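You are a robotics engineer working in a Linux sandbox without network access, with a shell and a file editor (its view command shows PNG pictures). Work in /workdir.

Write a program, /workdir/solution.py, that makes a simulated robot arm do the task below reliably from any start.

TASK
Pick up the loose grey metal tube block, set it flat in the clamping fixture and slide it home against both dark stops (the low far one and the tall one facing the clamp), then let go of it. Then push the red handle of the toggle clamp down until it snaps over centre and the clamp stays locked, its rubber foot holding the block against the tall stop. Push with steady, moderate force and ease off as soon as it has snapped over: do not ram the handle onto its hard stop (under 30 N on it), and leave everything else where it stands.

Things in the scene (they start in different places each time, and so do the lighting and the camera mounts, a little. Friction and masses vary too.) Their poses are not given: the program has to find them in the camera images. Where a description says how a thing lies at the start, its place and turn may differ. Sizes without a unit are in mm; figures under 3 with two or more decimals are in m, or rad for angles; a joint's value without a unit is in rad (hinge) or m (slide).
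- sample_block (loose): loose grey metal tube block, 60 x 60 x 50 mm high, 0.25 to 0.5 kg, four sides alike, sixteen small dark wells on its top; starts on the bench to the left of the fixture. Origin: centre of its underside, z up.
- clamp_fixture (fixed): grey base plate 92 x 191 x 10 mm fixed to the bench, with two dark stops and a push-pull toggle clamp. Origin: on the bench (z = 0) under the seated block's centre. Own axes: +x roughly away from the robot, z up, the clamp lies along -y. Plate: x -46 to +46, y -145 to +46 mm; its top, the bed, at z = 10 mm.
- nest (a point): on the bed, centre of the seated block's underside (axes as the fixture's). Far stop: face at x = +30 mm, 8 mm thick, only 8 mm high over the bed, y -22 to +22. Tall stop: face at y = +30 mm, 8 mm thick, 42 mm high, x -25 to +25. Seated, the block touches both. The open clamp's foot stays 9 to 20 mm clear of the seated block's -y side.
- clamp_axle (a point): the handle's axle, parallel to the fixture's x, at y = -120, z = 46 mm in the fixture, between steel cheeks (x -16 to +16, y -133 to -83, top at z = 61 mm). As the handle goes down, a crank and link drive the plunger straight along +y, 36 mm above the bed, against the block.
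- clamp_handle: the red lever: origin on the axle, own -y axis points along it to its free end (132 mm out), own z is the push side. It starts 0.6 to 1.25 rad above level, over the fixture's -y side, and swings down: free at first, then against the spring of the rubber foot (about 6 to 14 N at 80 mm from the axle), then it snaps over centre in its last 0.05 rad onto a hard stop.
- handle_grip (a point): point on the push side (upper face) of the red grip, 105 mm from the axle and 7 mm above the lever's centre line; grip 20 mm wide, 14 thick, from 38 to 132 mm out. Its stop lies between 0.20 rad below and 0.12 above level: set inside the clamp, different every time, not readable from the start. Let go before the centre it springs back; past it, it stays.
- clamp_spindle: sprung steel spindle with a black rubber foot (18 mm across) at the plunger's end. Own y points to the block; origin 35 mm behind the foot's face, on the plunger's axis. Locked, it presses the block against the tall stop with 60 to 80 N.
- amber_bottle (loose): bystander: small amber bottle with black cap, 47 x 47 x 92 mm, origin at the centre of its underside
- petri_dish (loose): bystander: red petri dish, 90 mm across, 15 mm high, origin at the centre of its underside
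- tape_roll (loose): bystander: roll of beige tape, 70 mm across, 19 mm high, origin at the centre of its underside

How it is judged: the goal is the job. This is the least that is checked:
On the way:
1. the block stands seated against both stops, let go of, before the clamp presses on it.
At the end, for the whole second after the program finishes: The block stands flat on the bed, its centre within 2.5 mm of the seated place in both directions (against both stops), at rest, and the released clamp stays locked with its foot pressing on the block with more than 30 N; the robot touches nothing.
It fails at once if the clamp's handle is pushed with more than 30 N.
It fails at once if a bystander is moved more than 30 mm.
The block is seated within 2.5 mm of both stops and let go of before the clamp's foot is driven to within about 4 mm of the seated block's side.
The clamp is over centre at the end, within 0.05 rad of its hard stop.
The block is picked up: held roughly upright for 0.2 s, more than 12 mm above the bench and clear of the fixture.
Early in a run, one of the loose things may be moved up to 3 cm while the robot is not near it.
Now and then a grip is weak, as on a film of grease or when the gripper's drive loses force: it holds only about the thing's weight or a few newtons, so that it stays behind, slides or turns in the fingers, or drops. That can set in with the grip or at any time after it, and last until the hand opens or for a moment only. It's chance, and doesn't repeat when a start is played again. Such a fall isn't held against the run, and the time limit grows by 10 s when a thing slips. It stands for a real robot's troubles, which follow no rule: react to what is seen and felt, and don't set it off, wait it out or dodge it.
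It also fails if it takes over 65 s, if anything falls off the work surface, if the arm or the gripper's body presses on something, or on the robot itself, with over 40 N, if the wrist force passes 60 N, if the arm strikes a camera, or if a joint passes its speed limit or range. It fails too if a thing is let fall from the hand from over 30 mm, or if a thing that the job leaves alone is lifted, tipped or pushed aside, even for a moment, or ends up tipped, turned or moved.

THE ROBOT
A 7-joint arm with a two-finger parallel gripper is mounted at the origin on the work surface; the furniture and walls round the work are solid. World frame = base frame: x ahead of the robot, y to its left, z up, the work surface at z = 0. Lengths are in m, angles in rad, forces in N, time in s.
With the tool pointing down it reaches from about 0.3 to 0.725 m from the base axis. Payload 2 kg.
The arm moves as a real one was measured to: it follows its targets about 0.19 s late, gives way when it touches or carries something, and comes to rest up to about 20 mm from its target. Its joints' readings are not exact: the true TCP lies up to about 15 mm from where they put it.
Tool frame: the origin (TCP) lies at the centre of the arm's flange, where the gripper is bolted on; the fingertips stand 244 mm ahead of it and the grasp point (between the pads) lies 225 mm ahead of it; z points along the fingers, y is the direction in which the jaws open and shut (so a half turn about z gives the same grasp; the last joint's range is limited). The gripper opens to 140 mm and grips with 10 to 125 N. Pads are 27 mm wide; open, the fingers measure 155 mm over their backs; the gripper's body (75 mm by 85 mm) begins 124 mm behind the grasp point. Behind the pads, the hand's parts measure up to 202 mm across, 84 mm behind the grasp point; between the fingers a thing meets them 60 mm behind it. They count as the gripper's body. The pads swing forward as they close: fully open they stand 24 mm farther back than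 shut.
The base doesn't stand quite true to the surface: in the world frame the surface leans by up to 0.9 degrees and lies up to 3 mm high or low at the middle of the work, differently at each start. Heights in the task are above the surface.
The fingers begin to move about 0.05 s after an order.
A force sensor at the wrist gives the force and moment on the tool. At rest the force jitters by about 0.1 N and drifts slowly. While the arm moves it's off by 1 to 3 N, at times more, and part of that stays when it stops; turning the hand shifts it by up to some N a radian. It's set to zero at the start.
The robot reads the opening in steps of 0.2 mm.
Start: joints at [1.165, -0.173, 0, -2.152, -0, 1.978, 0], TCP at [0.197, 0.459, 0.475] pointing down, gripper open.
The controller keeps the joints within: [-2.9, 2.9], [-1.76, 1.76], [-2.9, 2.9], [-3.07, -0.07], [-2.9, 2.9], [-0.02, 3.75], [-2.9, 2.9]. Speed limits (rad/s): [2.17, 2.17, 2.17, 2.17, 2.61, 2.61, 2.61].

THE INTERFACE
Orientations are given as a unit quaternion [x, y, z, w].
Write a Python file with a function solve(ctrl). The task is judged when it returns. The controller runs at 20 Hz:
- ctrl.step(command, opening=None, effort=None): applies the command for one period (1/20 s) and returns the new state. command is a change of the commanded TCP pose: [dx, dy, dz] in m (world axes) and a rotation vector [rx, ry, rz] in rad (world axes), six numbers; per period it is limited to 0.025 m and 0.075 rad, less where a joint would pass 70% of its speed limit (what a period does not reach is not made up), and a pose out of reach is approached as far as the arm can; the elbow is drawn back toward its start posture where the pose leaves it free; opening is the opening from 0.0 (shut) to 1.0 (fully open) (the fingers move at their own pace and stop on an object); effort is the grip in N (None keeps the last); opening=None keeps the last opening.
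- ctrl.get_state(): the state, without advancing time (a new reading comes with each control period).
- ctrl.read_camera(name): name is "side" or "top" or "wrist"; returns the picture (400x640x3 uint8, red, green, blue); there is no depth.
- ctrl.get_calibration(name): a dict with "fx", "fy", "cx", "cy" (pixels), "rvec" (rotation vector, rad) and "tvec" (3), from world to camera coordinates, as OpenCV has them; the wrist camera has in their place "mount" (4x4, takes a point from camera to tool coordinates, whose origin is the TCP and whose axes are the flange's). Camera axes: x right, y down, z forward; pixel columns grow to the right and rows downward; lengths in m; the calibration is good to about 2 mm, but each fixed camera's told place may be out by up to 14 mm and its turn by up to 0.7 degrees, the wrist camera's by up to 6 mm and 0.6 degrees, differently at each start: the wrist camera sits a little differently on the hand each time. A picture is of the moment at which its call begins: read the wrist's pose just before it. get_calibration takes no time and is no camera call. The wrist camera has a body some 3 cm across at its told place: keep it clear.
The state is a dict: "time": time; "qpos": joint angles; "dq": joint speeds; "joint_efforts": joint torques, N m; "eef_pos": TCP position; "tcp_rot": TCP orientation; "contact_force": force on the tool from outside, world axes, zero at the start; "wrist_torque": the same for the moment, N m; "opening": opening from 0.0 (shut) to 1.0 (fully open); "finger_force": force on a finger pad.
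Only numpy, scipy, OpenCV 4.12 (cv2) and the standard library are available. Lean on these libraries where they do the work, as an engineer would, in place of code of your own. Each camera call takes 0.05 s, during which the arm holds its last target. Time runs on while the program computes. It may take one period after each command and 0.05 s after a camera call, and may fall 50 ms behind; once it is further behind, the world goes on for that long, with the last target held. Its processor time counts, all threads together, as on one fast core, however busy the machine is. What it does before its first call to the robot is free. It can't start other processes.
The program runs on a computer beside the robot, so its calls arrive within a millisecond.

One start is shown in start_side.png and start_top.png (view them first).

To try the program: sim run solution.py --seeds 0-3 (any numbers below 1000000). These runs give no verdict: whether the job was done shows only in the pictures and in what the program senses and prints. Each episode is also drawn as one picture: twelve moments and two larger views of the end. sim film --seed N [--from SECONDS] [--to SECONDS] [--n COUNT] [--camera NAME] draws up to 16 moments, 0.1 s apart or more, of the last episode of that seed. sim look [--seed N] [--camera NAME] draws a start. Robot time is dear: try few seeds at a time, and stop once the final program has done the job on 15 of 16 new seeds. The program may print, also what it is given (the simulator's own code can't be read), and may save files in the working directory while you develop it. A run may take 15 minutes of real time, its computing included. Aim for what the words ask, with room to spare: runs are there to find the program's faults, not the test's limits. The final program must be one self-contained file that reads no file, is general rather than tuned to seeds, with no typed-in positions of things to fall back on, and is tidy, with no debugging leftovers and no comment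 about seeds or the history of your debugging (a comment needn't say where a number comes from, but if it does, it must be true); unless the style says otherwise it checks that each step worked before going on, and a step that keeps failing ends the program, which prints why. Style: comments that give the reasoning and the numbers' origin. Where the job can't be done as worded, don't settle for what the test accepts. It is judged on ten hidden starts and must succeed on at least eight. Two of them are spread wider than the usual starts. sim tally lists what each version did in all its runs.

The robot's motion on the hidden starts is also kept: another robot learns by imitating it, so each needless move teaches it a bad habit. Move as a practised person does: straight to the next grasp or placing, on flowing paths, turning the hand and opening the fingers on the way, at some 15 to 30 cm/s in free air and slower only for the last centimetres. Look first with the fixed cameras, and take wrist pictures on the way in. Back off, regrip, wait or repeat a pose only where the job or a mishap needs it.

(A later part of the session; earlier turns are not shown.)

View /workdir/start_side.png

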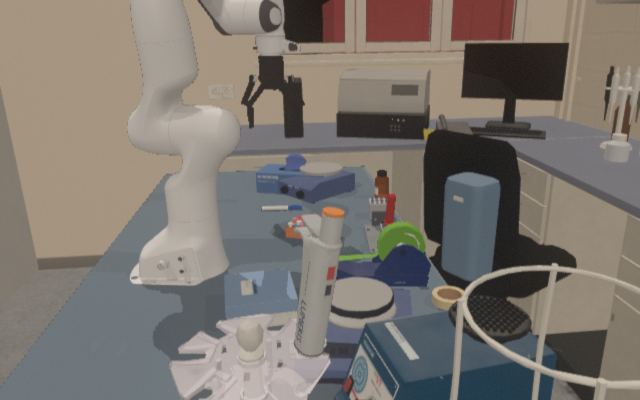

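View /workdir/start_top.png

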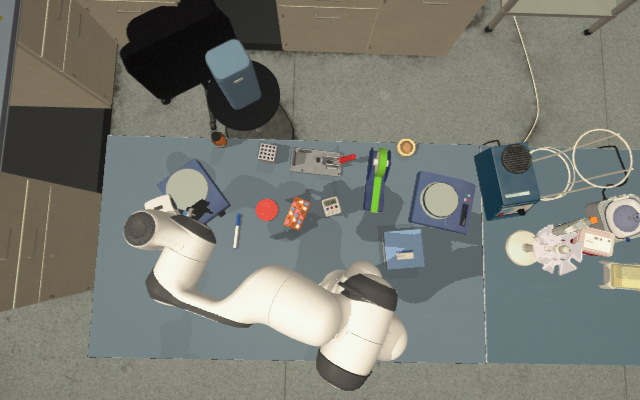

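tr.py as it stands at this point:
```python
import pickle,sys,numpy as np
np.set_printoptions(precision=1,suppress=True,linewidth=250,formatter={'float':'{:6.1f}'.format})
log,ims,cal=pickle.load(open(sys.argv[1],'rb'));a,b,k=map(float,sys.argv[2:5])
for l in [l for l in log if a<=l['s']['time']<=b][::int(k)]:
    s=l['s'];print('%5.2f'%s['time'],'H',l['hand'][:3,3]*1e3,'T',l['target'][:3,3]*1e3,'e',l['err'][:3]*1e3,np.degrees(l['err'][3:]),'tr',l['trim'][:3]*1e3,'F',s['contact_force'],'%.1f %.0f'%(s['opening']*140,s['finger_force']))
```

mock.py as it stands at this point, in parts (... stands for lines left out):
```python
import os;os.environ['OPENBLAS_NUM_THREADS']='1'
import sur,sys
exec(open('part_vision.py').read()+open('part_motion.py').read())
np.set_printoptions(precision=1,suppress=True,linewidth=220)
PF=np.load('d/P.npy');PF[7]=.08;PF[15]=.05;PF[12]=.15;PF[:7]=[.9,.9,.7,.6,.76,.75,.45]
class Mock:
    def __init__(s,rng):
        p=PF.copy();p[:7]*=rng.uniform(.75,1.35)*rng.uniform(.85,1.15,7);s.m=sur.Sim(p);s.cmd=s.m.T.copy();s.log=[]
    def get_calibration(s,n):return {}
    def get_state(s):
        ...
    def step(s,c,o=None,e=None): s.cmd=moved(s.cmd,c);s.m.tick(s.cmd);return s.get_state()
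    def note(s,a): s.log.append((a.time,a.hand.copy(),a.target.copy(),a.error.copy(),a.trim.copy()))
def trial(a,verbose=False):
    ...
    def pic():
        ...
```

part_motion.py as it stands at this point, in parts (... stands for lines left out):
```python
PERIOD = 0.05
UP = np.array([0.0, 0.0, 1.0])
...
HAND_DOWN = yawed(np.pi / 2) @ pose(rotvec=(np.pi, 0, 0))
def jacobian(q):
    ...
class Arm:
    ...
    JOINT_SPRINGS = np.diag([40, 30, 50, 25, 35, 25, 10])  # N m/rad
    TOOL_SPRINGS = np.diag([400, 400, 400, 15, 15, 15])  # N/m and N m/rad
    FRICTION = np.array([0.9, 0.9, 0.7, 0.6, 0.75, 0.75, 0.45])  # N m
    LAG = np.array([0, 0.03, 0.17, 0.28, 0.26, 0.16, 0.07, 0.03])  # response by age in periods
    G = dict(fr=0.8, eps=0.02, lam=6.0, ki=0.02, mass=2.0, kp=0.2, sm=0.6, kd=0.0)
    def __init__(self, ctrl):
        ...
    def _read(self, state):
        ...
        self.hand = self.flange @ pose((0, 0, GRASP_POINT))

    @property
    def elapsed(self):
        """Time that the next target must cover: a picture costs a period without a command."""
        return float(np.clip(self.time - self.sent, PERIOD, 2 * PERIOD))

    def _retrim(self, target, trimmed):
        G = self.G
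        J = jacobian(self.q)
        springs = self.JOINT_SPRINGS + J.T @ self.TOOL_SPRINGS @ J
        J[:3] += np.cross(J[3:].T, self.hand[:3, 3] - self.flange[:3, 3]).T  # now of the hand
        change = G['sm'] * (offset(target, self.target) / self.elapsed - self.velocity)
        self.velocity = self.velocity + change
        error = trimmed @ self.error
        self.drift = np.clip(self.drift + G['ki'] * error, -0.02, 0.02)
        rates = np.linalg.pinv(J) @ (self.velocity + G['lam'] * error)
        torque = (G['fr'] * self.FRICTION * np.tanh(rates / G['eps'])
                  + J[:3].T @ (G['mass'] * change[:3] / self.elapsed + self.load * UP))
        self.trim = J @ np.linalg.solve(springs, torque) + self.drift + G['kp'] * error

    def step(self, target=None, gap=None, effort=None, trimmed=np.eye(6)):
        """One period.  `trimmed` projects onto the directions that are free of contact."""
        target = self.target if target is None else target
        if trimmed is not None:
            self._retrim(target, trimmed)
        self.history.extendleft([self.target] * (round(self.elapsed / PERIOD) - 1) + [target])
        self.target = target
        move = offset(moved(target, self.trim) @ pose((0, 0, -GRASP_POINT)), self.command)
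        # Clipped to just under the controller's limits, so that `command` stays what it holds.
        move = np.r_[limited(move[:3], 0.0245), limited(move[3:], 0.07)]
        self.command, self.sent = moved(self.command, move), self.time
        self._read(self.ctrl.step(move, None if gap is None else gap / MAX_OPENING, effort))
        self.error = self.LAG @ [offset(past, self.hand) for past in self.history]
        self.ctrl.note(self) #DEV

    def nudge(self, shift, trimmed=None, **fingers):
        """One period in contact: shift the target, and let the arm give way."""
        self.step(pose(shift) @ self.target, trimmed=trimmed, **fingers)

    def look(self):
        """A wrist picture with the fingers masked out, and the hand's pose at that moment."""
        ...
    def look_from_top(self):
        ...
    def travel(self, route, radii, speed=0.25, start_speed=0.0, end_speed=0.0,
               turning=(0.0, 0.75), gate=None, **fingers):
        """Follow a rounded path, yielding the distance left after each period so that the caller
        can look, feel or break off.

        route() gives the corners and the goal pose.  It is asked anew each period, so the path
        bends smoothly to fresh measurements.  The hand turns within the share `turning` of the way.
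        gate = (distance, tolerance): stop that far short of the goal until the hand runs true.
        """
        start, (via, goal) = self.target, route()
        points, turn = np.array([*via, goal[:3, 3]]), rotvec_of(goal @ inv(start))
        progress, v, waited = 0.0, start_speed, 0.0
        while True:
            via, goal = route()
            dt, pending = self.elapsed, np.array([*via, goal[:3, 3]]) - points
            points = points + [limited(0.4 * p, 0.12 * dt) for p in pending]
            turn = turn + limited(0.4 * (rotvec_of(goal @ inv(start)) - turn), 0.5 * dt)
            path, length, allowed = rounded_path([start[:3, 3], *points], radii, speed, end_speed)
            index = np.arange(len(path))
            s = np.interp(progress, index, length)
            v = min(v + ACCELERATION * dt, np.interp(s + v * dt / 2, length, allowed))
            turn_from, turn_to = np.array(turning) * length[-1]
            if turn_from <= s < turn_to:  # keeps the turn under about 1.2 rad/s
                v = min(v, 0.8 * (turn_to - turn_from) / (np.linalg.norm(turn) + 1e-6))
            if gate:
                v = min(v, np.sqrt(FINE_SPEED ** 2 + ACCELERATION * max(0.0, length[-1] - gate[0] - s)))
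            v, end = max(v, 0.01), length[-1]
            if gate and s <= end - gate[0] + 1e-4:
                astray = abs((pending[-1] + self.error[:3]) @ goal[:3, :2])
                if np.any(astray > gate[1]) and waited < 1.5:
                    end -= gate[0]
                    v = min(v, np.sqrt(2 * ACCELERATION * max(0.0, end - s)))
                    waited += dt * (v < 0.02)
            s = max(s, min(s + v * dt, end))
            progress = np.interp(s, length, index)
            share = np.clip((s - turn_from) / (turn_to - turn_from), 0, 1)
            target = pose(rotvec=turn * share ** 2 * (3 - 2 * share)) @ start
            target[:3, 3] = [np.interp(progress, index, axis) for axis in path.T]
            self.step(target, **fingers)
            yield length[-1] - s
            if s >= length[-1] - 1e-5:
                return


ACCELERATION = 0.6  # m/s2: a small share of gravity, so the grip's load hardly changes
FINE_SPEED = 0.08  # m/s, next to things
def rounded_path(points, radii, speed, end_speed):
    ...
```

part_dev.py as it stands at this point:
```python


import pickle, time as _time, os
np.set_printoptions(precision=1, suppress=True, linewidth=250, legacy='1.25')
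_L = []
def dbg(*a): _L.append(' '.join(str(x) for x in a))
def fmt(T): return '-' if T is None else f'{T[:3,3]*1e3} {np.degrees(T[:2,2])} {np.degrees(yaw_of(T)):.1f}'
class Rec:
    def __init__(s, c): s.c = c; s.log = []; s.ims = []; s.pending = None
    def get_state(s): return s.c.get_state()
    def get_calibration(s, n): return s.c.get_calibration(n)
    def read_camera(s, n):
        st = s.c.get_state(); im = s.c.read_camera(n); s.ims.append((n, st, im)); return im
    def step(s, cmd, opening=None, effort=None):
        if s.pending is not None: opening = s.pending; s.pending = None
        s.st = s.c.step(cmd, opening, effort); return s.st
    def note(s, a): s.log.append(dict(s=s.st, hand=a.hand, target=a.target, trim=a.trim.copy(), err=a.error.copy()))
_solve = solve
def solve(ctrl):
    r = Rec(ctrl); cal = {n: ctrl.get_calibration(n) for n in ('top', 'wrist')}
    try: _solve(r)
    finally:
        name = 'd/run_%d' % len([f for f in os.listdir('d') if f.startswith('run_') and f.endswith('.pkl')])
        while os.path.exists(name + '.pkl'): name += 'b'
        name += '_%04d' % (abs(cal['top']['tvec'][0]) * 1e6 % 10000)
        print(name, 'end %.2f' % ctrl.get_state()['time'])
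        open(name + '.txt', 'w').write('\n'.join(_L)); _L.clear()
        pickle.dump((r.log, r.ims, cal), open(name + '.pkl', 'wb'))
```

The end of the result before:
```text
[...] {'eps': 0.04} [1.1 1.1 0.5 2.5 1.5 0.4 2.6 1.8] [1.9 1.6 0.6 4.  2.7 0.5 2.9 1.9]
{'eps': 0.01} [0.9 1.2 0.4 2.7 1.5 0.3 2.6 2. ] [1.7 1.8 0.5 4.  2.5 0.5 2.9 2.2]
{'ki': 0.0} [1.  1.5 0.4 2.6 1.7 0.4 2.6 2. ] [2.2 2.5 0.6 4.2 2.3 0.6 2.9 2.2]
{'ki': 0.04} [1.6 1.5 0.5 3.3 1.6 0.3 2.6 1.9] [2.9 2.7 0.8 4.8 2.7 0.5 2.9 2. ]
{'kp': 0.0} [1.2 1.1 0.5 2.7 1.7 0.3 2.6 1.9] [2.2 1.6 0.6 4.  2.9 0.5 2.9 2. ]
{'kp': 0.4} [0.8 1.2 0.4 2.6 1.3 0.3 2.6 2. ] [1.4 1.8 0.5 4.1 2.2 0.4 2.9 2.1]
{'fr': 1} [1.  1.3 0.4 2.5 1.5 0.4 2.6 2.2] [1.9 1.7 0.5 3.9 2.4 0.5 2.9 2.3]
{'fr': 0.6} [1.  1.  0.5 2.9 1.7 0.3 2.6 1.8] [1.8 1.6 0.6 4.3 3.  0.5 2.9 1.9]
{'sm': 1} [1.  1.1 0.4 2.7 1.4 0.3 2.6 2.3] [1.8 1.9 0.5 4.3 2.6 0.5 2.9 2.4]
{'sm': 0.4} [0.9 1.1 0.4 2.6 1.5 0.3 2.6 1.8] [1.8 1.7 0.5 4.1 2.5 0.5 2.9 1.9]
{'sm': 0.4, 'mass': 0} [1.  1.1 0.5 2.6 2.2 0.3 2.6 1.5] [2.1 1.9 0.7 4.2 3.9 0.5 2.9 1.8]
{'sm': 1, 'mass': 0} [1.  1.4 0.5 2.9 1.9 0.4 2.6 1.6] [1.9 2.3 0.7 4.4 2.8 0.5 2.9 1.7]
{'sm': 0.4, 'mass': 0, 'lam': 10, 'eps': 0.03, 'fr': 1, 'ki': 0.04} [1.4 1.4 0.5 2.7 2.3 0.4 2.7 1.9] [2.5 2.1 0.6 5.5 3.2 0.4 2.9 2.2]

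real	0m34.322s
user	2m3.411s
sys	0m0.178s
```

```bash
cd /workdir; python3 - <<'E'
s=open('part_motion.py').read()
a=s.index("    G = dict(");b=s.index("\n",a)
s=s[:a]+s[b+1:]
a=s.index("    def _retrim");b=s.index("    def step(")
s=s[:a]+'''    def _retrim(self, target, free):
        """Gains tuned on a model of the arm; its 0.11 s of dead time keeps them low."""
        J = jacobian(self.q)
        springs = self.JOINT_SPRINGS + J.T @ self.TOOL_SPRINGS @ J
        J[:3] += np.cross(J[3:].T, self.hand[:3, 3] - self.flange[:3, 3]).T  # now of the hand
        change = 0.6 * (offset(target, self.target) / self.elapsed - self.velocity)
        self.velocity = self.velocity + change
        error = free @ self.error
        self.drift = np.clip(self.drift + 0.02 * error, -0.02, 0.02)
        rates = np.linalg.pinv(J) @ (self.velocity + 6.0 * error)  # which way each joint must go
        friction = 0.85 * self.FRICTION * np.tanh(rates / 0.02)  # not all of it, or the joints hunt
        force = 2.0 * change[:3] / self.elapsed + self.load * UP  # 2 kg of inertia, and the load
        self.trim = J @ np.linalg.solve(springs, friction + J[:3].T @ force) + self.drift + 0.3 * error

'''+s[b:]
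s=s.replace('''effort=None, trimmed=np.eye(6)):
        """One period.  `trimmed` projects onto the directions that are free of contact."""''','''effort=None, free=np.eye(6)):
        """One period.  `free` projects onto the directions without contact, in which errors are
        corrected; with None the trim stays as it is."""''')
s=s.replace('''        if trimmed is not None:
            self._retrim(target, trimmed)''','''        if free is not None:
            self._retrim(target, free)''')
a=s.index("    def nudge(");b=s.index("    def look(")
s=s[:a]+'''    def relax(self):
        """Command the pose the hand is in: that ends all pressing without drawing anything back."""
        self.target, self.load = self.hand.copy(), 0.0
        self.history.extend([self.target] * len(self.LAG))
        self.trim, self.drift, self.error, self.velocity = np.zeros((4, 6))

'''+s[b:]
open('part_motion.py','w').write(s)
E
cat > part_task.py <<'E'


# =========================================================================== the job

# The grasp point's height on the block.  It puts the fingertips 24 mm over the underside, clear of
# the far stop and of flat things on the bench, with the centre of mass hanging under the pads.
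GRIP_HEIGHT = 0.039
GRIP_FORCE = 70.0  # solid metal takes it, and sliding home must not shift it in the fingers
APPROACH_GAP = 0.088  # 14 mm a side: the wrist camera's mount may be 9 mm out at the fingertips
BLOCK_WEIGHT = 3.7  # the middle of its range
# Where the block lands, from the nest.  In y it halves the narrowest slot between foot and tall
# stop (9 mm); in x the plate has 16 mm to spare.
LANDING = np.array([-0.009, -0.0048, BED])
CARRY_HEIGHT = 0.070  # over the bed: 28 mm above the tall stop, which leaves room to round the corner
SEATED = 0.0015  # allowed gap to a stop: 2.5 mm are asked, less 1 mm for the camera
PUSH_RADIUS = 0.110  # far out for a light push, yet 22 mm from the handle's end
PUSH_EDGE = np.array([-0.011, 0.0, 0.019])  # the shut fingertips' leading edge, in the hand's frame
TIME_LIMIT = 65.0


class Job:
    def __init__(self, ctrl):
        self.arm = Arm(ctrl)
        self.held = None  # the block's pose in the hand, while it is gripped
        self.covariance = None  # of the fixture's pose, once the wrist camera has found it
        self.off_centre = 0.0  # where the wrist camera sees the jaws' middle: its mount's error
        self.looked = self.block_seen = self.fixture_seen = -np.inf

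    # ---- seeing

    def survey(self):
        """Find everything roughly, from the top camera."""
        for _ in range(3):
            view = self.arm.look_from_top()
            self.block, clamp = find_block_from_top(view), find_fixture_from_top(view)
            if self.block is not None and clamp is not None:
                self.fixture, self.handle_angle = clamp
                self.plan = Plan(view, BLOCK_HEIGHT / 2)
                dbg('top', fmt(self.block), fmt(self.fixture), self.handle_angle) #DEV
                return
        raise Failure("the top camera does not show the " + ("block" if self.block is None else "fixture"))

    def observe(self, interval=0.25, reach=0.06):
        """Update block and fixture from a wrist picture, if the last is `interval` old."""
        arm = self.arm
        if arm.time - self.looked < interval - PERIOD / 2:
            return None
        self.looked = arm.time
        view, hand = arm.look()
        if self.held is not None:
            self.block = hand @ self.held
        block = find_block(view, self.block, reach)
        if block is not None:
            self.block, self.block_seen = block, self.looked
            if self.held is not None:
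                self.held = inv(hand) @ block
            elif self.covariance is None:
                self.fixture[2, 3] = block[2, 3]  # both stand on the same bench
        view.hide(self.block, corners(BLOCK, 0.002))
        self.track_fixture(view)
        dbg('%.2f' % self.looked, 'B', fmt(block), 'inhand', fmt(HAND_DOWN @ inv(hand) @ self.block), 'F', fmt(self.fixture), '%d %.2f' % getattr(fit_fixture,'q',(0,0)), '*' if self.fixture_seen == self.looked else ' ', 'rel', fmt(self.in_nest())) #DEV
        return view

    def track_fixture(self, view):
        if self.covariance is not None:
            # The joints' errors change with the arm's pose, so the fixture seems to creep.
            fit = fit_fixture(view, self.fixture, self.covariance + np.diag([0.0015] * 3 + [0.003] * 3) ** 2)
        elif len(fixture_edges(view, self.fixture)[0]) > 90:
            # 45 mm: the top camera's error at the bench (30) and the arm's (15).
            score, rough = search_fixture(view, [self.fixture @ yawed(a) for a in (-0.035, 0, 0.035)], 0.045)
            dbg('search', score) #DEV
            doubt = np.diag([0.005, 0.005, 0.008, 0.025, 0.025, 0.03]) ** 2
            fit = fit_fixture(view, rough, doubt) if score > 0.35 else None
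        else:
            return
        if fit is not None:
            (self.fixture, self.covariance), self.fixture_seen = fit, self.looked

    def in_nest(self, block=None):
        """The block's pose relative to the seated one."""
        return inv(self.fixture @ pose((0, 0, BED))) @ (self.block if block is None else block)

    def is_seated(self):
        block = self.in_nest()
        return (np.all(abs(block[:2, 3]) < SEATED) and abs(block[2, 3]) < 0.004
                and tilt_of(block) < 0.05 and abs(wrap(yaw_of(block), np.pi / 2)) < 0.04)

    def distance_to_fixture(self, points, parts):
        xy = apply(inv(self.fixture), points)[..., :2]
        boxes = [np.array(part[:2]).T for part in parts]
        return min(np.linalg.norm(xy - np.clip(xy, *box), axis=-1).min() for box in boxes)

    def choose_sides(self):
        """Turn the block's frame so that its x is the pair of sides to grip: the pair that needs
        the least turning, unless the fingers have more room at the other."""
        # Bottle, dish and lab gear differ from the bench in hue, which shadows hardly change.
        colour = np.log(cv2.blur(self.plan.image, (3, 3)).astype(np.float32) + 10)
        hue = colour - colour.mean(2, keepdims=True)
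        u, v = self.plan.cells(self.block[:2, 3]).astype(int)
        bench = np.median(hue[max(v - 50, 0):v + 50, max(u - 50, 0):u + 50], (0, 1))
        bare = (np.linalg.norm(hue - bench, axis=2) < 0.3).astype(np.uint8)
        room = cv2.distanceTransform(bare, cv2.DIST_L2, 3) * self.plan.CELL
        fingers = np.array([(x, y, 0) for x in (-0.07, -0.05, 0.05, 0.07) for y in (-0.014, 0.014)])

        def cost(block):
            spots = apply(block, fingers)
            clear = min(sample(room, self.plan.cells(spots[None, :, :2])).min(),
                        self.distance_to_fixture(spots, (TALL_STOP, CLAMP)))
            turn = abs(yaw_of(inv(self.fixture) @ block))
            dbg('sides', np.degrees(turn), clear) #DEV
            return turn + (10 if turn > 1.7 else 0) + 3 * max(0.0, 1 - clear / 0.015)

        self.block = min((self.block @ yawed(k * np.pi / 2) for k in range(4)), key=cost)

    def find_lost_block(self):
        """After a drop: look from where the hand is, then from higher up, then from the top."""
        arm = self.arm
        for rise in (0.0, 0.08, 0.08):
            if rise:
                goal = pose(rise * UP) @ arm.target
                for _ in arm.travel(lambda: ([], goal), []):
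                    pass
            self.block[2, 3] = self.fixture[2, 3] + BED / 2
            self.observe(0, reach=0.2)
            if self.block_seen == self.looked:
                return
        self.block = find_block_from_top(arm.look_from_top())
        if self.block is None:
            raise Failure("the block has dropped and its wells show nowhere: it may lie on its side")

    # ---- the block

    def grasp(self):
        """Go to the block, watching it all the way, and grip it.  True if it is in the hand."""
        arm = self.arm
        self.choose_sides()
        start, began = arm.target[:3, 3], arm.time

        def grip_pose():
            return self.block @ pose((-self.off_centre, 0, GRIP_HEIGHT)) @ HAND_DOWN

        way = offset(grip_pose(), arm.target)
        astride = np.linalg.norm(way[:2]) < 0.012 and np.linalg.norm(way[3:]) < 0.15
        from_above = -way[2] > 0.15

        def route():
            goal = grip_pose()
            if from_above:  # fingertips over the bottle's 92 mm until they are over the block
                return [goal[:3, 3] + 0.13 * UP], goal
            if astride:
                return [], goal
            over = goal[:3, 3] + 0.065 * goal[:3, :3] @ (0, 0, -1)
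            return [np.r_[start[:2], max(start[2], over[2]) + 0.005], over], goal

        radii = [0.08] if from_above else [] if astride else [0.025, 0.025]
        rest = arm.force
        for left in arm.travel(route, radii, gate=(0.035, (0.006, 0.005)), gap=APPROACH_GAP,
                               turning=(0.0, 0.75) if from_above or astride else (0.2, 0.7)):
            self.observe()
            if left < 0.04 and self.block_seen < began:
                raise Failure("the wrist camera does not show the block where the top camera did")
            if arm.force[2] - rest[2] > 12:  # a fingertip has come down on something
                self.back_off()
                return False
        for _ in range(2):  # the hand is 0.19 s behind, and the fingers take 0.1 s more to arrive
            arm.step()
        for _ in range(12):
            arm.step(gap=0.0, effort=GRIP_FORCE, free=None)
            if arm.squeeze > 0.6 * GRIP_FORCE:
                break
        self.held = inv(arm.hand) @ self.block
        self.observe(0)
        if not self.holding():
            self.release()
            return False
        self.off_centre = np.clip(apply(self.held, (0, 0, GRIP_HEIGHT))[1], -0.009, 0.009)
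        return True

    def holding(self):
        # Squeezed pads read about 3 mm under the block's 60; they reach 15 mm past the grasp point.
        top = apply(self.held, (0, 0, BLOCK_HEIGHT))
        return 0.050 < self.arm.gap < 0.068 and top[2] < 0.015 and abs(top[0]) < 0.04

    def back_off(self):
        self.arm.relax()
        goal = pose(0.025 * UP) @ self.arm.target
        for _ in self.arm.travel(lambda: ([], goal), []):
            self.observe()

    def carry(self):
        """Lift the block over the tall stop and lower it to just above the bed.
        False if it slipped on the way; it is then on the bench again, or has dropped."""
        arm = self.arm
        start, gripped, place = arm.target[:3, 3], self.held, self.in_nest()[:3, 3]
        past_the_stop = abs(place[1] - LANDING[1]) < 0.008 and abs(place[0]) < 0.03
        height = max(place[2], 0) + 0.008 if past_the_stop else CARRY_HEIGHT

        def route():  # planned for the block, so that it allows for how it hangs in the fingers
            goal = self.fixture @ pose(LANDING + 0.003 * UP) @ inv(self.held)
            over = goal[:3, 3] + height * self.fixture[:3, 2]
            return [np.r_[start[:2], over[2]], over], goal

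        arm.load = BLOCK_WEIGHT
        # The gate lies where the underside nears the tall stop's top.
        for left in arm.travel(route, [0.05, 0.03], end_speed=0.025, turning=(0.12, 0.72),
                               gate=(min(0.046, height), (0.003, 0.006))):
            self.observe()
            if not self.holding():
                print("the block slipped out of the fingers")
                return False
            if left < 0.06 and not past_the_stop and arm.time - self.fixture_seen > 2.0:
                raise Failure("the wrist camera does not show the fixture where the top camera did")
            slip = offset(self.held, gripped)
            if np.linalg.norm(slip[:3]) > 0.004 or np.linalg.norm(slip[3:]) > 0.08:
                # Rather put it down than let it fall on the fixture; over the fixture, go on.
                spot = pose(0.1 * arm.velocity[:3]) @ arm.target @ self.held
                if self.distance_to_fixture(apply(spot, corners(BLOCK)), (PLATE,)) > 0.005:
                    print("the block is slipping: setting it down for a new grip")
                    self.set_aside(spot)
                    return False
        return True

    def set_aside(self, spot):
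        """Stand the block on the bench under `spot`."""
        arm = self.arm
        local = inv(self.fixture) @ spot
        on_bench = self.fixture @ yawed(yaw_of(local), (*local[:2, 3], 0.003))
        if self.block[2, 3] < on_bench[2, 3] + 0.003:  # it has stayed behind
            return
        corner = (spot @ inv(self.held))[:3, 3]
        for _ in arm.travel(lambda: ([corner], on_bench @ inv(self.held)), [0.02], 0.15,
                            start_speed=np.linalg.norm(arm.velocity[:3]), end_speed=0.025):
            self.observe()
            if not self.holding():
                return
        self.touch_down()

    def touch_down(self):
        """Sink until the block's weight leaves the hand.  Returns the force felt in free air."""
        arm = self.arm
        hanging, floor = arm.force, (arm.target @ self.held)[2, 3] - 0.015
        while self.holding() and (arm.target @ self.held)[2, 3] > floor:
            arm.step(pose(-0.025 * arm.elapsed * UP) @ arm.target, free=np.diag([1, 1, 0, 1, 1, 1]))
            if arm.force[2] - hanging[2] > 2.5:  # the lightest block's weight, twice the sensor's sway
                break
        return hanging

    def place(self):
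        """Set the block on the bed; if it meets a stop or the foot instead, lift it and aim again."""
        for _ in range(3):
            hanging = self.touch_down()
            self.observe(0)
            dbg('touch', self.arm.time) #DEV
            if not self.holding():
                return
            if self.in_nest()[2, 3] < 0.004:
                return self.slide_home(hanging)
            print("the block came down on something other than the bed: aiming again")
            self.arm.relax()
            if not self.carry():
                return
        raise Failure("the block will not come down on the bed")

    def slide_home(self, hanging):
        """Slide along the bed until each stop is both seen to be reached and felt."""
        arm, axes = self.arm, self.fixture[:3, :3]
        home, began = np.zeros(2, bool), arm.time
        start, way = arm.hand[:3, 3], -self.in_nest()[:2, 3]
        while arm.time - began < 3.0 and self.holding():
            gaps = -self.in_nest(arm.hand @ self.held)[:2, 3]
            force = (arm.force - hanging) @ axes
            # The bed's friction takes up to 3 N.  Past 12 N more pushing would not help.
            home = ((gaps < SEATED) & (-force[:2] > np.where(home, 2.5, 5.0))) | (-force[:2] > 12)
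            overrun = ((arm.hand[:3, 3] - start) @ axes)[:2] - way  # the fingers slide on a weak grip
            dbg('%.2f slide' % arm.time, gaps * 1e3, force, home) #DEV
            if np.all(home | (overrun > 0.008)):
                return
            velocity = np.r_[0.02 * ~home, np.clip(0.002 * (force[2] - 4.0), -0.01, 0.01)]  # 4 N down
            arm.step(pose(axes @ velocity * arm.elapsed) @ arm.target, free=np.zeros((6, 6)))
            self.observe(0.4)

    def release(self):
        """Stop pressing, open, and see where the block stands."""
        arm = self.arm
        if self.holding():
            arm.relax()
            for _ in range(3):  # the arm's dead time
                arm.step(free=None)
        self.held, arm.load = None, 0.0
        for _ in range(20):
            arm.step(gap=APPROACH_GAP, free=None)
            if arm.gap > APPROACH_GAP - 0.006:
                break
        self.observe(0)
        if self.block_seen < self.looked:
            self.find_lost_block()

    # ---- the clamp

    def push_pose(self, angle):
        """The hand, upright, with its fingertips' edge on the handle raised by `angle`."""
        contact = apply(handle_pose(angle), (0, -PUSH_RADIUS, GRIP[2][1]))
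        return self.fixture @ pose(contact) @ HAND_DOWN @ pose(-PUSH_EDGE - (0, self.off_centre, 0))

    def pushed_angle(self):
        edge = apply(inv(self.fixture) @ self.arm.hand, PUSH_EDGE) - AXLE
        return np.arctan2(edge[2], -edge[1]) - GRIP[2][1] / PUSH_RADIUS

    def reach_handle(self):
        """Rise off the block, shutting the fingers, and swing in onto the handle's arc.
        False if the block turns out not to be seated."""
        arm = self.arm
        start, gap = arm.target[:3, 3], APPROACH_GAP

        def route():
            goal = self.push_pose(self.handle_angle + 0.15)
            before = self.push_pose(self.handle_angle + 0.4)[:3, 3]
            return [np.r_[start[:2], before[2]], before], goal

        fingers = {"gap": gap}
        for left in arm.travel(route, [0.08, 0.02], end_speed=0.07, gate=(0.02, (0.008, 0.003)), fingers=fingers):
            view = self.observe()
            if arm.hand[2, 3] > start[2] + 0.05:  # the fingertips are above block and clamp
                fingers["gap"] = 0.0
            if view is not None:
                angle, overlap = fit_handle(view, self.fixture, self.handle_angle + np.arange(-0.24, 0.25, 0.02))
                dbg('handle', angle, overlap) #DEV
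                if overlap > 0.7:
                    self.handle_angle = angle
        return True

    def push_handle(self):
        arm, axes = self.arm, self.fixture[:3, :3]
        a = self.handle_angle + 0.15
        free = np.zeros((6, 6)); free[:3, :3] = np.outer(axes[:, 0], axes[:, 0]); free[3:, 3:] = np.eye(3)
        base = arm.force; peak = 0
        while a > -0.6:
            a -= (0.6 if a > 0.6 else 0.25 if peak < 3 else 0.15) * PERIOD
            arm.step(self.push_pose(a), free=free)
            c = apply(inv(self.fixture) @ arm.hand, PUSH_EDGE) - AXLE
            f = (arm.force - base) @ axes; m = self.pushed_angle(); fn = f[1] * np.sin(m) + f[2] * np.cos(m); peak = max(peak, fn)
            dbg('%.2f a %.3f meas %.3f r %.1f x %.1f fn %.1f' % (arm.time, a, m, np.hypot(c[1], c[2]) * 1e3, c[0] * 1e3, fn), f)
            if np.linalg.norm(f) > 17: break
        arm.relax()
        start = arm.target
        for left in arm.travel(lambda: ([], pose((0, 0, 0.06)) @ start), []):
            self.observe()
        for i in range(4): arm.step()
        self.observe(0)

    def run(self):
        self.survey()
        for _ in range(5):
            if self.grasp():
                if self.carry():
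                    self.place()
                self.release()
            if self.is_seated() and self.reach_handle():
                break
            break #DEV
        self.push_handle() if self.is_seated() else None


def solve(ctrl):
    try:
        Job(ctrl).run()
    except Failure as reason:
        print("stopped:", reason)
E
python3 - <<'E'
s=open('part_motion.py').read()
s=s.replace("gate=None, **fingers):","gate=None, fingers=None):").replace("self.step(target, **fingers)","self.step(target, **(fingers or {}))")
open('part_motion.py','w').write(s)
s=open('part_task.py').read()
s=s.replace("gap=APPROACH_GAP,\n                               turning","fingers={\"gap\": APPROACH_GAP},\n                               turning")
open('part_task.py','w').write(s)
s=open('part_vision.py').read()
s=s.replace("AXLE = np","CLAMP = ((-0.016, 0.016), (-0.252, -0.039), (BED, 0.061))  # all it covers, from foot to handle's end\nAXLE = np")
open('part_vision.py','w').write(s)
E
cat > mk.sh <<'E'
cat part_vision.py part_motion.py part_task.py part_dev.py > dev.py
cat part_vision.py part_motion.py part_task.py | grep -v '#DEV' > solution.py
E
sh mk.sh; sim run dev.py --seeds 0; cat d/run_1_*.txt
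```

```text
seed 0: ran (8.12 s, 0.23 s of it while the program computed)
  peaks (forces smoothed over 0.04 s; joint_speed as a share of its limit): {'wrist_N': 9.21, 'joint_speed': 0.26}
  printed:
    d/run_1_7630 end 6.83
seed 0 drawn, picture: /workdir/pics/film_4_0.png
1 run
top [430. 290.   0.] [ 0. -0.] -20.0 [475.6 153.8  -0. ] [0. 0.] -14.0 0.8750000000000004
sides 5.999999999999996 0.039909434
sides 83.99999999999999 0.047164218755983894
sides 174.00000000000003 0.039909434
sides 96.00000000000001 0.047164218755983894
0.33 B - inhand [ 280.6  -62.4 -248.5] [ 0.  -0.2] 3.2 F [475.6 153.8  -0. ] [0. 0.] -14.0 0 0.00   rel [-77.2 121.1 -10. ] [0. 0.] -6.0
0.57 B - inhand [ 269.9  -60.  -243.5] [-0.  -0.3] 3.3 F [475.6 153.8  -0. ] [0. 0.] -14.0 0 0.00   rel [-77.2 121.1 -10. ] [0. 0.] -6.0
0.82 B [433.5 294.2  17.7] [-1.7 -1. ] -20.0 inhand [ 224.5  -48.5 -211.9] [-1.2 -1.9] 3.1 F [475.6 153.8  17.7] [0. 0.] -14.0 0 0.00   rel [-74.9 126.1 -10. ] [-1.5 -1.4] -6.0
1.07 B [433.2 294.1  17.5] [-1.8 -0.8] -19.9 inhand [ 164.7  -38.7 -197.6] [-1.4 -1.4] 2.5 F [475.6 153.8  17.5] [0. 0.] -14.0 0 0.00   rel [-75.  125.8 -10. ] [-1.5 -1.2] -5.9
search 0.7123607453910801
1.32 B [434.  293.1  15.9] [-2.1 -0.2] -20.0 inhand [ 106.1  -29.4 -192.2] [-1.4 -0. ] 1.4 F [478.7 159.   14.5] [-0.9 -0.1] -15.2 135 0.81 * rel [-78.2 117.8  -8.2] [-1.2 -0.4] -4.8
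1.57 B [433.3 293.   15.1] [-1.7 -0.4] -20.0 inhand [  48.5  -16.8 -179.2] [-0.4  0.7] 0.6 F [479.3 158.6  12.1] [-0.9 -0.2] -15.1 137 0.83 * rel [-79.3 117.9  -6.8] [-0.7 -0.4] -4.9
1.82 B [432.1 293.5  14.7] [-1.4 -0.6] -19.8 inhand [   8.3   -4.3 -136.1] [0.4 0.3] 0.4 F [479.  159.2  10.7] [-0.9 -0.3] -15.1 137 0.79 * rel [-80.1 117.5  -6. ] [-0.4 -0.4] -4.7
2.08 B [431.3 293.8  14.4] [-1.5 -0.2] -19.7 inhand [ -1.4  -1.  -89.9] [-0.1  0.3] 0.3 F [478.5 159.9   9.9] [-0.7 -0.5] -15.0 135 0.77 * rel [-80.3 117.2  -6. ] [-0.9  0. ] -4.7
2.33 B [430.7 294.5  13.9] [-1.6 -0.5] -19.7 inhand [ -2.5   0.9 -64.3] [-0.  -0.3] 0.1 F [478.3 160.2   9.4] [-0.5 -0.6] -14.9 133 0.78 * rel [-80.5 117.6  -6.4] [-1.1 -0.2] -4.8
2.58 B [430.4 294.9  13.8] [-1.6 -0.6] -19.7 inhand [  0.5  -0.4 -46.8] [ 0.1 -0.3] 0.0 F [477.9 160.5   9.7] [-0.4 -0.7] -14.9 127 0.80 * rel [-80.4 117.8  -7.2] [-1.2 -0.2] -4.8
2.98 B [429.7 295.7  14.3] [-1.5 -0.6] -19.4 inhand [ -2.4   1.2 -38.7] [ 0.2 -0.2] 0.3 F [477.5 160.5   9.8] [-0.3 -0.8] -14.8 127 0.76 * rel [-80.8 118.6  -7.1] [-1.2 -0.1] -4.6
3.23 B [428.6 296.8  15.4] [-1.5 -0.8] -19.4 inhand [ -2.4   1.2 -38.7] [ 0.2 -0.3] 0.3 F [477.8 160.8  10.3] [-0.2 -0.9] -14.8 125 0.78 * rel [-82.3 119.   -6.8] [-1.3 -0.3] -4.5
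3.48 B [427.9 296.4  39.3] [-1.1 -0.5] -18.8 inhand [ -2.3   1.1 -38.6] [ 0.2 -0.2] 0.3 F [478.2 160.2  10.6] [-0.  -0.9] -14.8 132 0.77 * rel [-83.5 119.2  16.6] [-1.1  0.1] -4.0
3.73 B [436.7 271.7  83.7] [-0.9 -0.7] -18.2 inhand [ -2.4   1.1 -38.6] [ 0.2 -0.2] 0.3 F [477.4 159.5  13.4] [-0.1 -0.9] -14.7 145 0.81 * rel [-68.1  99.2  58.7] [-0.8 -0.1] -3.5
3.98 B [455.3 216.8  96. ] [-0.5 -1.1] -16.2 inhand [ -2.4   1.1 -38.7] [ 0.2 -0.2] 0.3 F [478.8 159.   11.6] [-0.2 -0.9] -14.8 149 0.72 * rel [-37.5  51.2  73.6] [-0.2 -0.2] -1.4
4.22 B [464.9 168.3  88.8] [ 0.1 -0.9] -15.1 inhand [ -2.4   1.  -38.5] [ 0.2 -0.1] 0.3 F [479.2 158.8  11.2] [-0.2 -0.8] -14.7 99 0.87 * rel [-16.2   6.8  67.5] [0.3 0. ] -0.5
4.47 B [465.8 156.7  69.3] [-0.2 -0.9] -14.8 inhand [ -2.3   1.  -38.6] [ 0.2 -0.1] 0.3 F [478.7 158.6  11.1] [-0.2 -0.6] -14.6 105 0.90 * rel [-12.   -4.6  48.2] [ 0.1 -0.4] -0.1
4.72 B [466.6 157.   46.4] [-0.1 -0.8] -14.7 inhand [ -2.4   1.1 -38.7] [ 0.3 -0.1] 0.3 F [478.4 159.2  10.6] [-0.2 -0.6] -14.6 89 0.88 * rel [-10.8  -4.8  25.9] [ 0.2 -0.2] -0.1
5.17 B [469.1 157.5  23.1] [-0.3 -0.5] -14.6 inhand [ -2.4   1.1 -38.7] [ 0.2 -0.1] 0.3 F [477.9 159.4   9.7] [-0.3 -0.3] -14.6 91 0.88 * rel [-7.9 -4.   3.5] [ 0.  -0.2] 0.0
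touch 5.225
5.22 slide [7.7 3.7] [-1.  -0.7  4.9] [False False]
5.28 slide [7.4 3.6] [-1.  -0.6  4.9] [False False]
5.33 slide [7.2 3.5] [-0.4 -0.3  4.4] [False False]
5.38 slide [7.2 3.4] [-0.3 -0.8  4.1] [False False]
5.42 slide [7.2 3.2] [-0.4 -1.1  3.8] [False False]
5.47 slide [7.1 2.8] [-0.6 -1.1  4.2] [False False]
5.53 slide [6.8 2.2] [-0.6 -1.3  4.3] [False False]
5.58 B [471.2 159.4  23.2] [-0.4 -0.6] -14.5 inhand [ -2.5   1.  -38.6] [ 0.3 -0. ] 0.3 F [477.9 159.4   9.6] [-0.4 -0.3] -14.6 88 0.91 * rel [-6.4 -1.5  3.6] [ 0.  -0.3] 0.1
5.62 slide [5.9 0.8] [-2.  -3.5  8.6] [False False]
5.67 slide [5.6 1. ] [-1.  -1.8  4.3] [False False]
5.72 slide [4.8 0.9] [-1.1 -3.2  6.1] [False False]
5.78 slide [4.2 0.9] [-1.3 -3.1  5.1] [False False]
5.83 slide [3.8 0.9] [-1.7 -3.8  5.2] [False False]
5.88 slide [3.3 0.9] [-1.7 -4.4  5.8] [False False]
5.92 slide [2.8 1. ] [-1.6 -4.8  5.9] [False False]
5.97 B [475.5 158.9  23.5] [-0.  -0.5] -14.6 inhand [ -2.4   1.1 -38.6] [ 0.2 -0.2] 0.3 F [478.1 159.3   9.5] [-0.4 -0.2] -14.6 77 0.90 * rel [-2.3 -0.9  4. ] [ 0.5 -0.2] -0.0
6.03 slide [1.6 1. ] [-1.9 -5.4  5.8] [False  True]
6.08 slide [0.8 1. ] [-2.  -5.7  5.9] [False  True]
6.12 slide [0.5 1.1] [-2.9 -5.   5.3] [False  True]
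6.17 slide [0.4 1.2] [-3.8 -4.1  5.6] [False  True]
6.22 slide [0.4 1.2] [-3.9 -5.2  6. ] [False  True]
6.28 slide [0.3 1.3] [-4.4 -4.5  6. ] [False  True]
6.33 slide [0.3 1.3] [-4.7 -4.5  6. ] [False  True]
6.38 B [477.4 158.1  23.9] [ 0.7 -0.4] -14.6 inhand [ -2.4   1.2 -38.6] [ 0.2 -0.3] 0.4 F [478.4 159.    9.4] [-0.5 -0.1] -14.6 72 0.89 * rel [-0.6 -1.1  4.5] [1.1 0.1] 0.0
6.42 slide [0.6 1.2] [-5.3 -4.4  5.8] [ True  True]
6.78 B [475.8 157.9  22.4] [-1.5 -0.2] -14.6 inhand [ -2.5   0.8 -39.3] [-2.2 -0.9] 0.2 F [478.  158.8   9.3] [-0.6 -0.1] -14.6 102 0.91 * rel [-1.8 -1.4  3.1] [-0.8 -0.3] -0.0
```

```bash
cd /workdir; python3 tr.py d/run_1_*.pkl 4.6 7 1; cat > t3.py <<'E'
import sys,pickle
exec(open('part_vision.py').read())
np.set_printoptions(precision=1,suppress=True,linewidth=200)
def fmt(T): return '-' if T is None else f'{T[:3,3]*1e3} {np.degrees(T[:2,2])} {np.degrees(yaw_of(T)):.1f}'
log,ims,cal=pickle.load(open(sys.argv[1],'rb'));c=cal['wrist'];out=[]
for n,s,im in ims[-2:]:
    out.append(cv2.resize(im[:300,170:430],None,fx=3.5,fy=3.5,interpolation=cv2.INTER_CUBIC))
    T=pose(s['eef_pos'],Rotation.from_quat(s['tcp_rot']).as_rotvec());v=View(im,c,T@c['mount'])
    b=find_block(v,pose((.477,.158,.022)),.05);v.hide(b,corners(BLOCK,.002));v.hidden[222:]=1
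    f=yawed(np.radians(-14.6),(.478,.159,.0095))
    for i in range(3): f,C=fit_fixture(v,f,np.diag([.005,.005,.008,.025,.025,.03])**2)
    print(fmt(b),fmt(f),fmt(inv(f)@b),np.sqrt(np.diag(C))*1e3)
    for p in fixture_edges(v,f)[1]: cv2.circle(out[-1],tuple(np.round((p-(170,0)+.5)*3.5-.5).astype(int)),1,(0,255,0),-1)
    for p in v.project(b,corners(BLOCK)): cv2.circle(out[-1],tuple(np.round((p-(170,0)+.5)*3.5-.5).astype(int)),2,(255,0,0),-1)
cv2.imwrite('a.png',np.hstack(out)[...,::-1])
E
python3 t3.py d/run_1_*.pkl
```

View /workdir/a.png

```text
 4.62 H [ 467.7  155.3   93.7] T [ 470.6  154.1   77.7] e [   3.0   -1.5   -0.4] [  -0.1   -0.1   -0.0] tr [   7.2    3.1    5.2] F [  -0.7   -0.1   -4.4] 57.2 74
 4.67 H [ 468.0  155.2   89.4] T [ 470.6  154.1   73.7] e [   2.7   -1.3    0.2] [  -0.1   -0.1   -0.0] tr [   7.2    2.9    5.4] F [  -0.7    0.1   -4.5] 57.2 74
 4.72 H [ 468.5  154.9   85.0] T [ 470.6  154.2   69.7] e [   2.3   -1.0    0.5] [  -0.0   -0.1   -0.0] tr [   6.9    2.7    5.4] F [  -0.5    0.3   -4.3] 57.2 74
 4.83 H [ 469.3  154.4   76.5] T [ 470.4  154.5   64.1] e [   1.4   -0.3    0.4] [   0.0   -0.1    0.0] tr [   6.8    3.1    5.9] F [  -0.3    0.3   -5.1] 57.2 74
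 4.88 H [ 469.4  154.0   72.7] T [ 470.3  154.6   62.6] e [   1.2    0.2    0.7] [   0.1   -0.1    0.0] tr [   6.8    4.0    6.9] F [  -0.6   -0.2   -4.8] 57.2 74
 4.92 H [ 469.6  153.9   69.2] T [ 470.3  154.7   62.3] e [   1.0    0.4    0.9] [   0.1   -0.1    0.0] tr [   7.5    3.8    7.3] F [  -0.3    0.2   -4.6] 57.2 74
 4.97 H [ 469.7  153.9   66.2] T [ 470.3  154.7   61.0] e [   0.7    0.4    1.0] [   0.1   -0.1    0.0] tr [   6.5    3.6    5.2] F [  -0.6   -0.2   -5.3] 57.2 74
 5.03 H [ 469.8  154.1   63.8] T [ 470.3  154.7   59.8] e [   0.6    0.4    1.0] [   0.2   -0.1   -0.0] tr [   6.4    3.6    5.3] F [  -0.6    0.1   -4.9] 57.2 74
 5.08 H [ 469.7  154.5   62.0] T [ 470.3  154.7   58.5] e [   0.6    0.1    1.2] [   0.2   -0.1   -0.0] tr [   6.2    3.4    5.2] F [  -0.4   -0.2   -4.8] 57.2 74
 5.12 H [ 470.4  155.2   61.9] T [ 470.3  154.7   57.3] e [  -0.1   -0.5   -0.1] [   0.1    0.0   -0.0] tr [   6.1    3.1    5.2] F [  -0.3    0.4   -4.0] 57.2 74
 5.17 H [ 470.8  155.6   61.8] T [ 470.3  154.7   56.0] e [  -0.6   -0.9   -1.2] [   0.1    0.1   -0.0] tr [   5.9    2.7    5.2] F [  -1.0   -0.3   -2.1] 57.2 74
 5.28 H [ 471.4  155.8   61.7] T [ 472.7  156.1   56.3] e [  -1.1   -1.1   -3.6] [  -0.0    0.2    0.0] tr [   8.1    4.6    7.5] F [  -1.4   -0.2    0.3] 57.2 75
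 5.33 H [ 471.6  155.8   61.7] T [ 473.9  156.9   56.4] e [  -1.3   -1.0   -4.6] [  -0.1    0.2    0.0] tr [   4.7    3.9    8.0] F [  -0.7   -0.0   -0.2] 57.2 75
 5.38 H [ 471.6  155.9   61.8] T [ 475.1  157.6   56.4] e [  -0.8   -0.8   -5.2] [  -0.1    0.2    0.0] tr [   3.5    3.5    7.7] F [  -0.8   -0.5   -0.5] 57.2 75
 5.42 H [ 471.7  156.1   61.8] T [ 476.4  158.3   56.4] e [   0.0   -0.5   -5.5] [  -0.1    0.2    0.0] tr [   3.2    3.4    7.5] F [  -0.9   -0.8   -0.8] 57.2 75
 5.47 H [ 471.8  156.4   61.8] T [ 477.6  159.0   56.4] e [   1.1   -0.1   -5.5] [  -0.1    0.2   -0.0] tr [   3.1    3.4    7.5] F [  -1.2   -0.7   -0.5] 57.2 75
 5.53 H [ 472.2  156.9   61.8] T [ 478.8  159.7   56.4] e [   2.0    0.1   -5.5] [  -0.1    0.2   -0.1] tr [   3.0    3.3    7.5] F [  -1.2   -0.9   -0.3] 57.2 75
 5.58 H [ 472.9  157.5   61.8] T [ 480.0  160.4   56.5] e [   2.6    0.3   -5.4] [  -0.1    0.3   -0.1] tr [   3.0    3.3    7.5] F [  -1.2   -0.5   -0.7] 57.2 75
 5.67 H [ 473.9  157.9   61.9] T [ 482.4  161.9   57.4] e [   4.0    1.3   -5.4] [  -0.1    0.2   -0.1] tr [   2.8    3.1    7.8] F [  -1.8   -1.3   -0.3] 57.2 75
 5.72 H [ 474.6  157.8   61.8] T [ 483.7  162.6   57.5] e [   4.3    2.0   -5.4] [  -0.1    0.2   -0.1] tr [   2.7    3.1    7.4] F [  -2.1   -2.7    1.5] 57.2 75
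 5.78 H [ 475.2  157.7   61.9] T [ 484.9  163.3   57.7] e [   4.8    2.8   -5.2] [  -0.0    0.1   -0.0] tr [   2.8    3.1    7.7] F [  -2.3   -2.5    0.5] 57.2 75
 5.83 H [ 475.7  157.6   61.9] T [ 486.1  164.0   57.8] e [   5.6    3.6   -5.0] [   0.0    0.1   -0.0] tr [   2.7    3.1    7.5] F [  -2.8   -3.1    0.6] 57.2 75
 5.88 H [ 476.2  157.4   62.0] T [ 487.3  164.7   58.0] e [   6.4    4.5   -4.7] [   0.1   -0.0   -0.0] tr [   2.7    3.1    7.6] F [  -3.0   -3.6    1.1] 57.2 75
 5.92 H [ 476.8  157.3   62.0] T [ 488.5  165.4   58.1] e [   7.2    5.5   -4.5] [   0.1   -0.1    0.0] tr [   2.7    3.0    7.7] F [  -3.0   -4.1    1.2] 57.2 75
 5.97 H [ 477.5  157.1   62.1] T [ 489.8  166.2   58.3] e [   7.8    6.4   -4.4] [   0.1   -0.2    0.1] tr [   2.7    3.0    7.7] F [  -3.3   -4.6    1.2] 57.2 75
 6.08 H [ 479.0  156.7   62.2] T [ 491.7  165.6   58.7] e [   8.7    8.2   -4.1] [   0.2   -0.4    0.2] tr [   3.1    0.7    7.5] F [  -3.6   -4.8    1.2] 57.2 75
 6.12 H [ 479.4  156.5   62.2] T [ 492.7  165.4   58.9] e [   9.3    9.0   -4.1] [   0.2   -0.5    0.2] tr [   3.4    0.2    7.6] F [  -4.4   -3.9    0.6] 57.2 75
 6.17 H [ 479.5  156.4   62.3] T [ 493.6  165.1   59.0] e [  10.2    9.3   -4.0] [   0.3   -0.6    0.1] tr [   3.6    0.3    7.6] F [  -5.0   -2.8    1.0] 57.2 75
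 6.22 H [ 479.6  156.4   62.4] T [ 494.6  164.9   59.2] e [  11.2    9.3   -3.8] [   0.3   -0.7    0.1] tr [   3.7    0.3    7.7] F [  -5.4   -3.8    1.3] 57.2 75
 6.28 H [ 479.7  156.4   62.4] T [ 495.6  164.6   59.4] e [  12.2    9.2   -3.7] [   0.3   -0.8    0.1] tr [   3.6    0.3    7.8] F [  -5.7   -3.1    1.3] 57.2 75
 6.33 H [ 479.8  156.4   62.5] T [ 496.5  164.4   59.6] e [  13.1    9.0   -3.5] [   0.4   -0.9    0.0] tr [   3.6    0.2    7.8] F [  -6.0   -3.0    1.4] 57.2 75
 6.38 H [ 479.8  156.3   62.5] T [ 497.5  164.1   59.8] e [  14.1    8.7   -3.4] [   0.4   -1.0    0.0] tr [   3.6    0.2    7.8] F [  -5.9   -2.8    1.1] 57.2 75
 6.47 H [ 480.0  156.2   62.6] T [ 479.9  156.3   62.6] e [  -0.1    0.1   -0.1] [   0.0   -0.1   -0.0] tr [   0.0    0.0    0.0] F [  -6.8   -2.3    1.6] 57.2 75
 6.53 H [ 479.9  156.2   62.6] T [ 479.9  156.3   62.6] e [   0.1    0.1    0.0] [   0.0   -0.2   -0.0] tr [   0.0    0.0    0.0] F [  -5.0   -1.8    2.6] 57.2 75
 6.58 H [ 479.6  156.1   62.4] T [ 479.9  156.3   62.6] e [   0.3    0.2    0.2] [   0.0   -0.2   -0.0] tr [   0.0    0.0    0.0] F [  -3.6   -1.3    5.0] 57.2 75
 6.62 H [ 479.6  156.1   62.4] T [ 479.9  156.3   62.6] e [   0.3    0.2    0.2] [   0.0   -0.2   -0.0] tr [   0.0    0.0    0.0] F [  -3.8   -1.3    5.3] 57.2 75
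 6.67 H [ 479.1  156.0   61.9] T [ 479.9  156.3   62.6] e [   0.8    0.3    0.7] [   0.1   -0.3   -0.0] tr [   0.0    0.0    0.0] F [  -0.8    0.3   -0.3] 67.3 0
 6.72 H [ 478.8  156.2   61.7] T [ 479.9  156.3   62.6] e [   1.1    0.1    0.9] [   0.1   -0.3   -0.0] tr [   0.0    0.0    0.0] F [  -0.3    0.3   -0.2] 79.6 0
 6.78 H [ 478.7  156.5   61.6] T [ 479.9  156.3   62.6] e [   1.2   -0.2    0.9] [   0.0   -0.3   -0.1] tr [   0.0    0.0    0.0] F [  -0.7    0.3    0.0] 87.6 0
[477.4 158.1  23.9] [ 0.7 -0.4] -14.6 [478.6 159.7  10.4] [-1.7 -0.5] -14.6 [-0.4 -1.6 13.6] [2.2 0.7] 0.0 [ 0.2  0.7  1.  11.8  3.8  2.5]
[475.8 157.9  22.4] [-1.5 -0.2] -14.6 [478.2 159.4  10.3] [-1.7 -0.5] -14.6 [-1.6 -1.9 12.2] [0.2 0.3] -0.0 [ 0.2  0.7  0.9 11.7  3.9  2.4]
```

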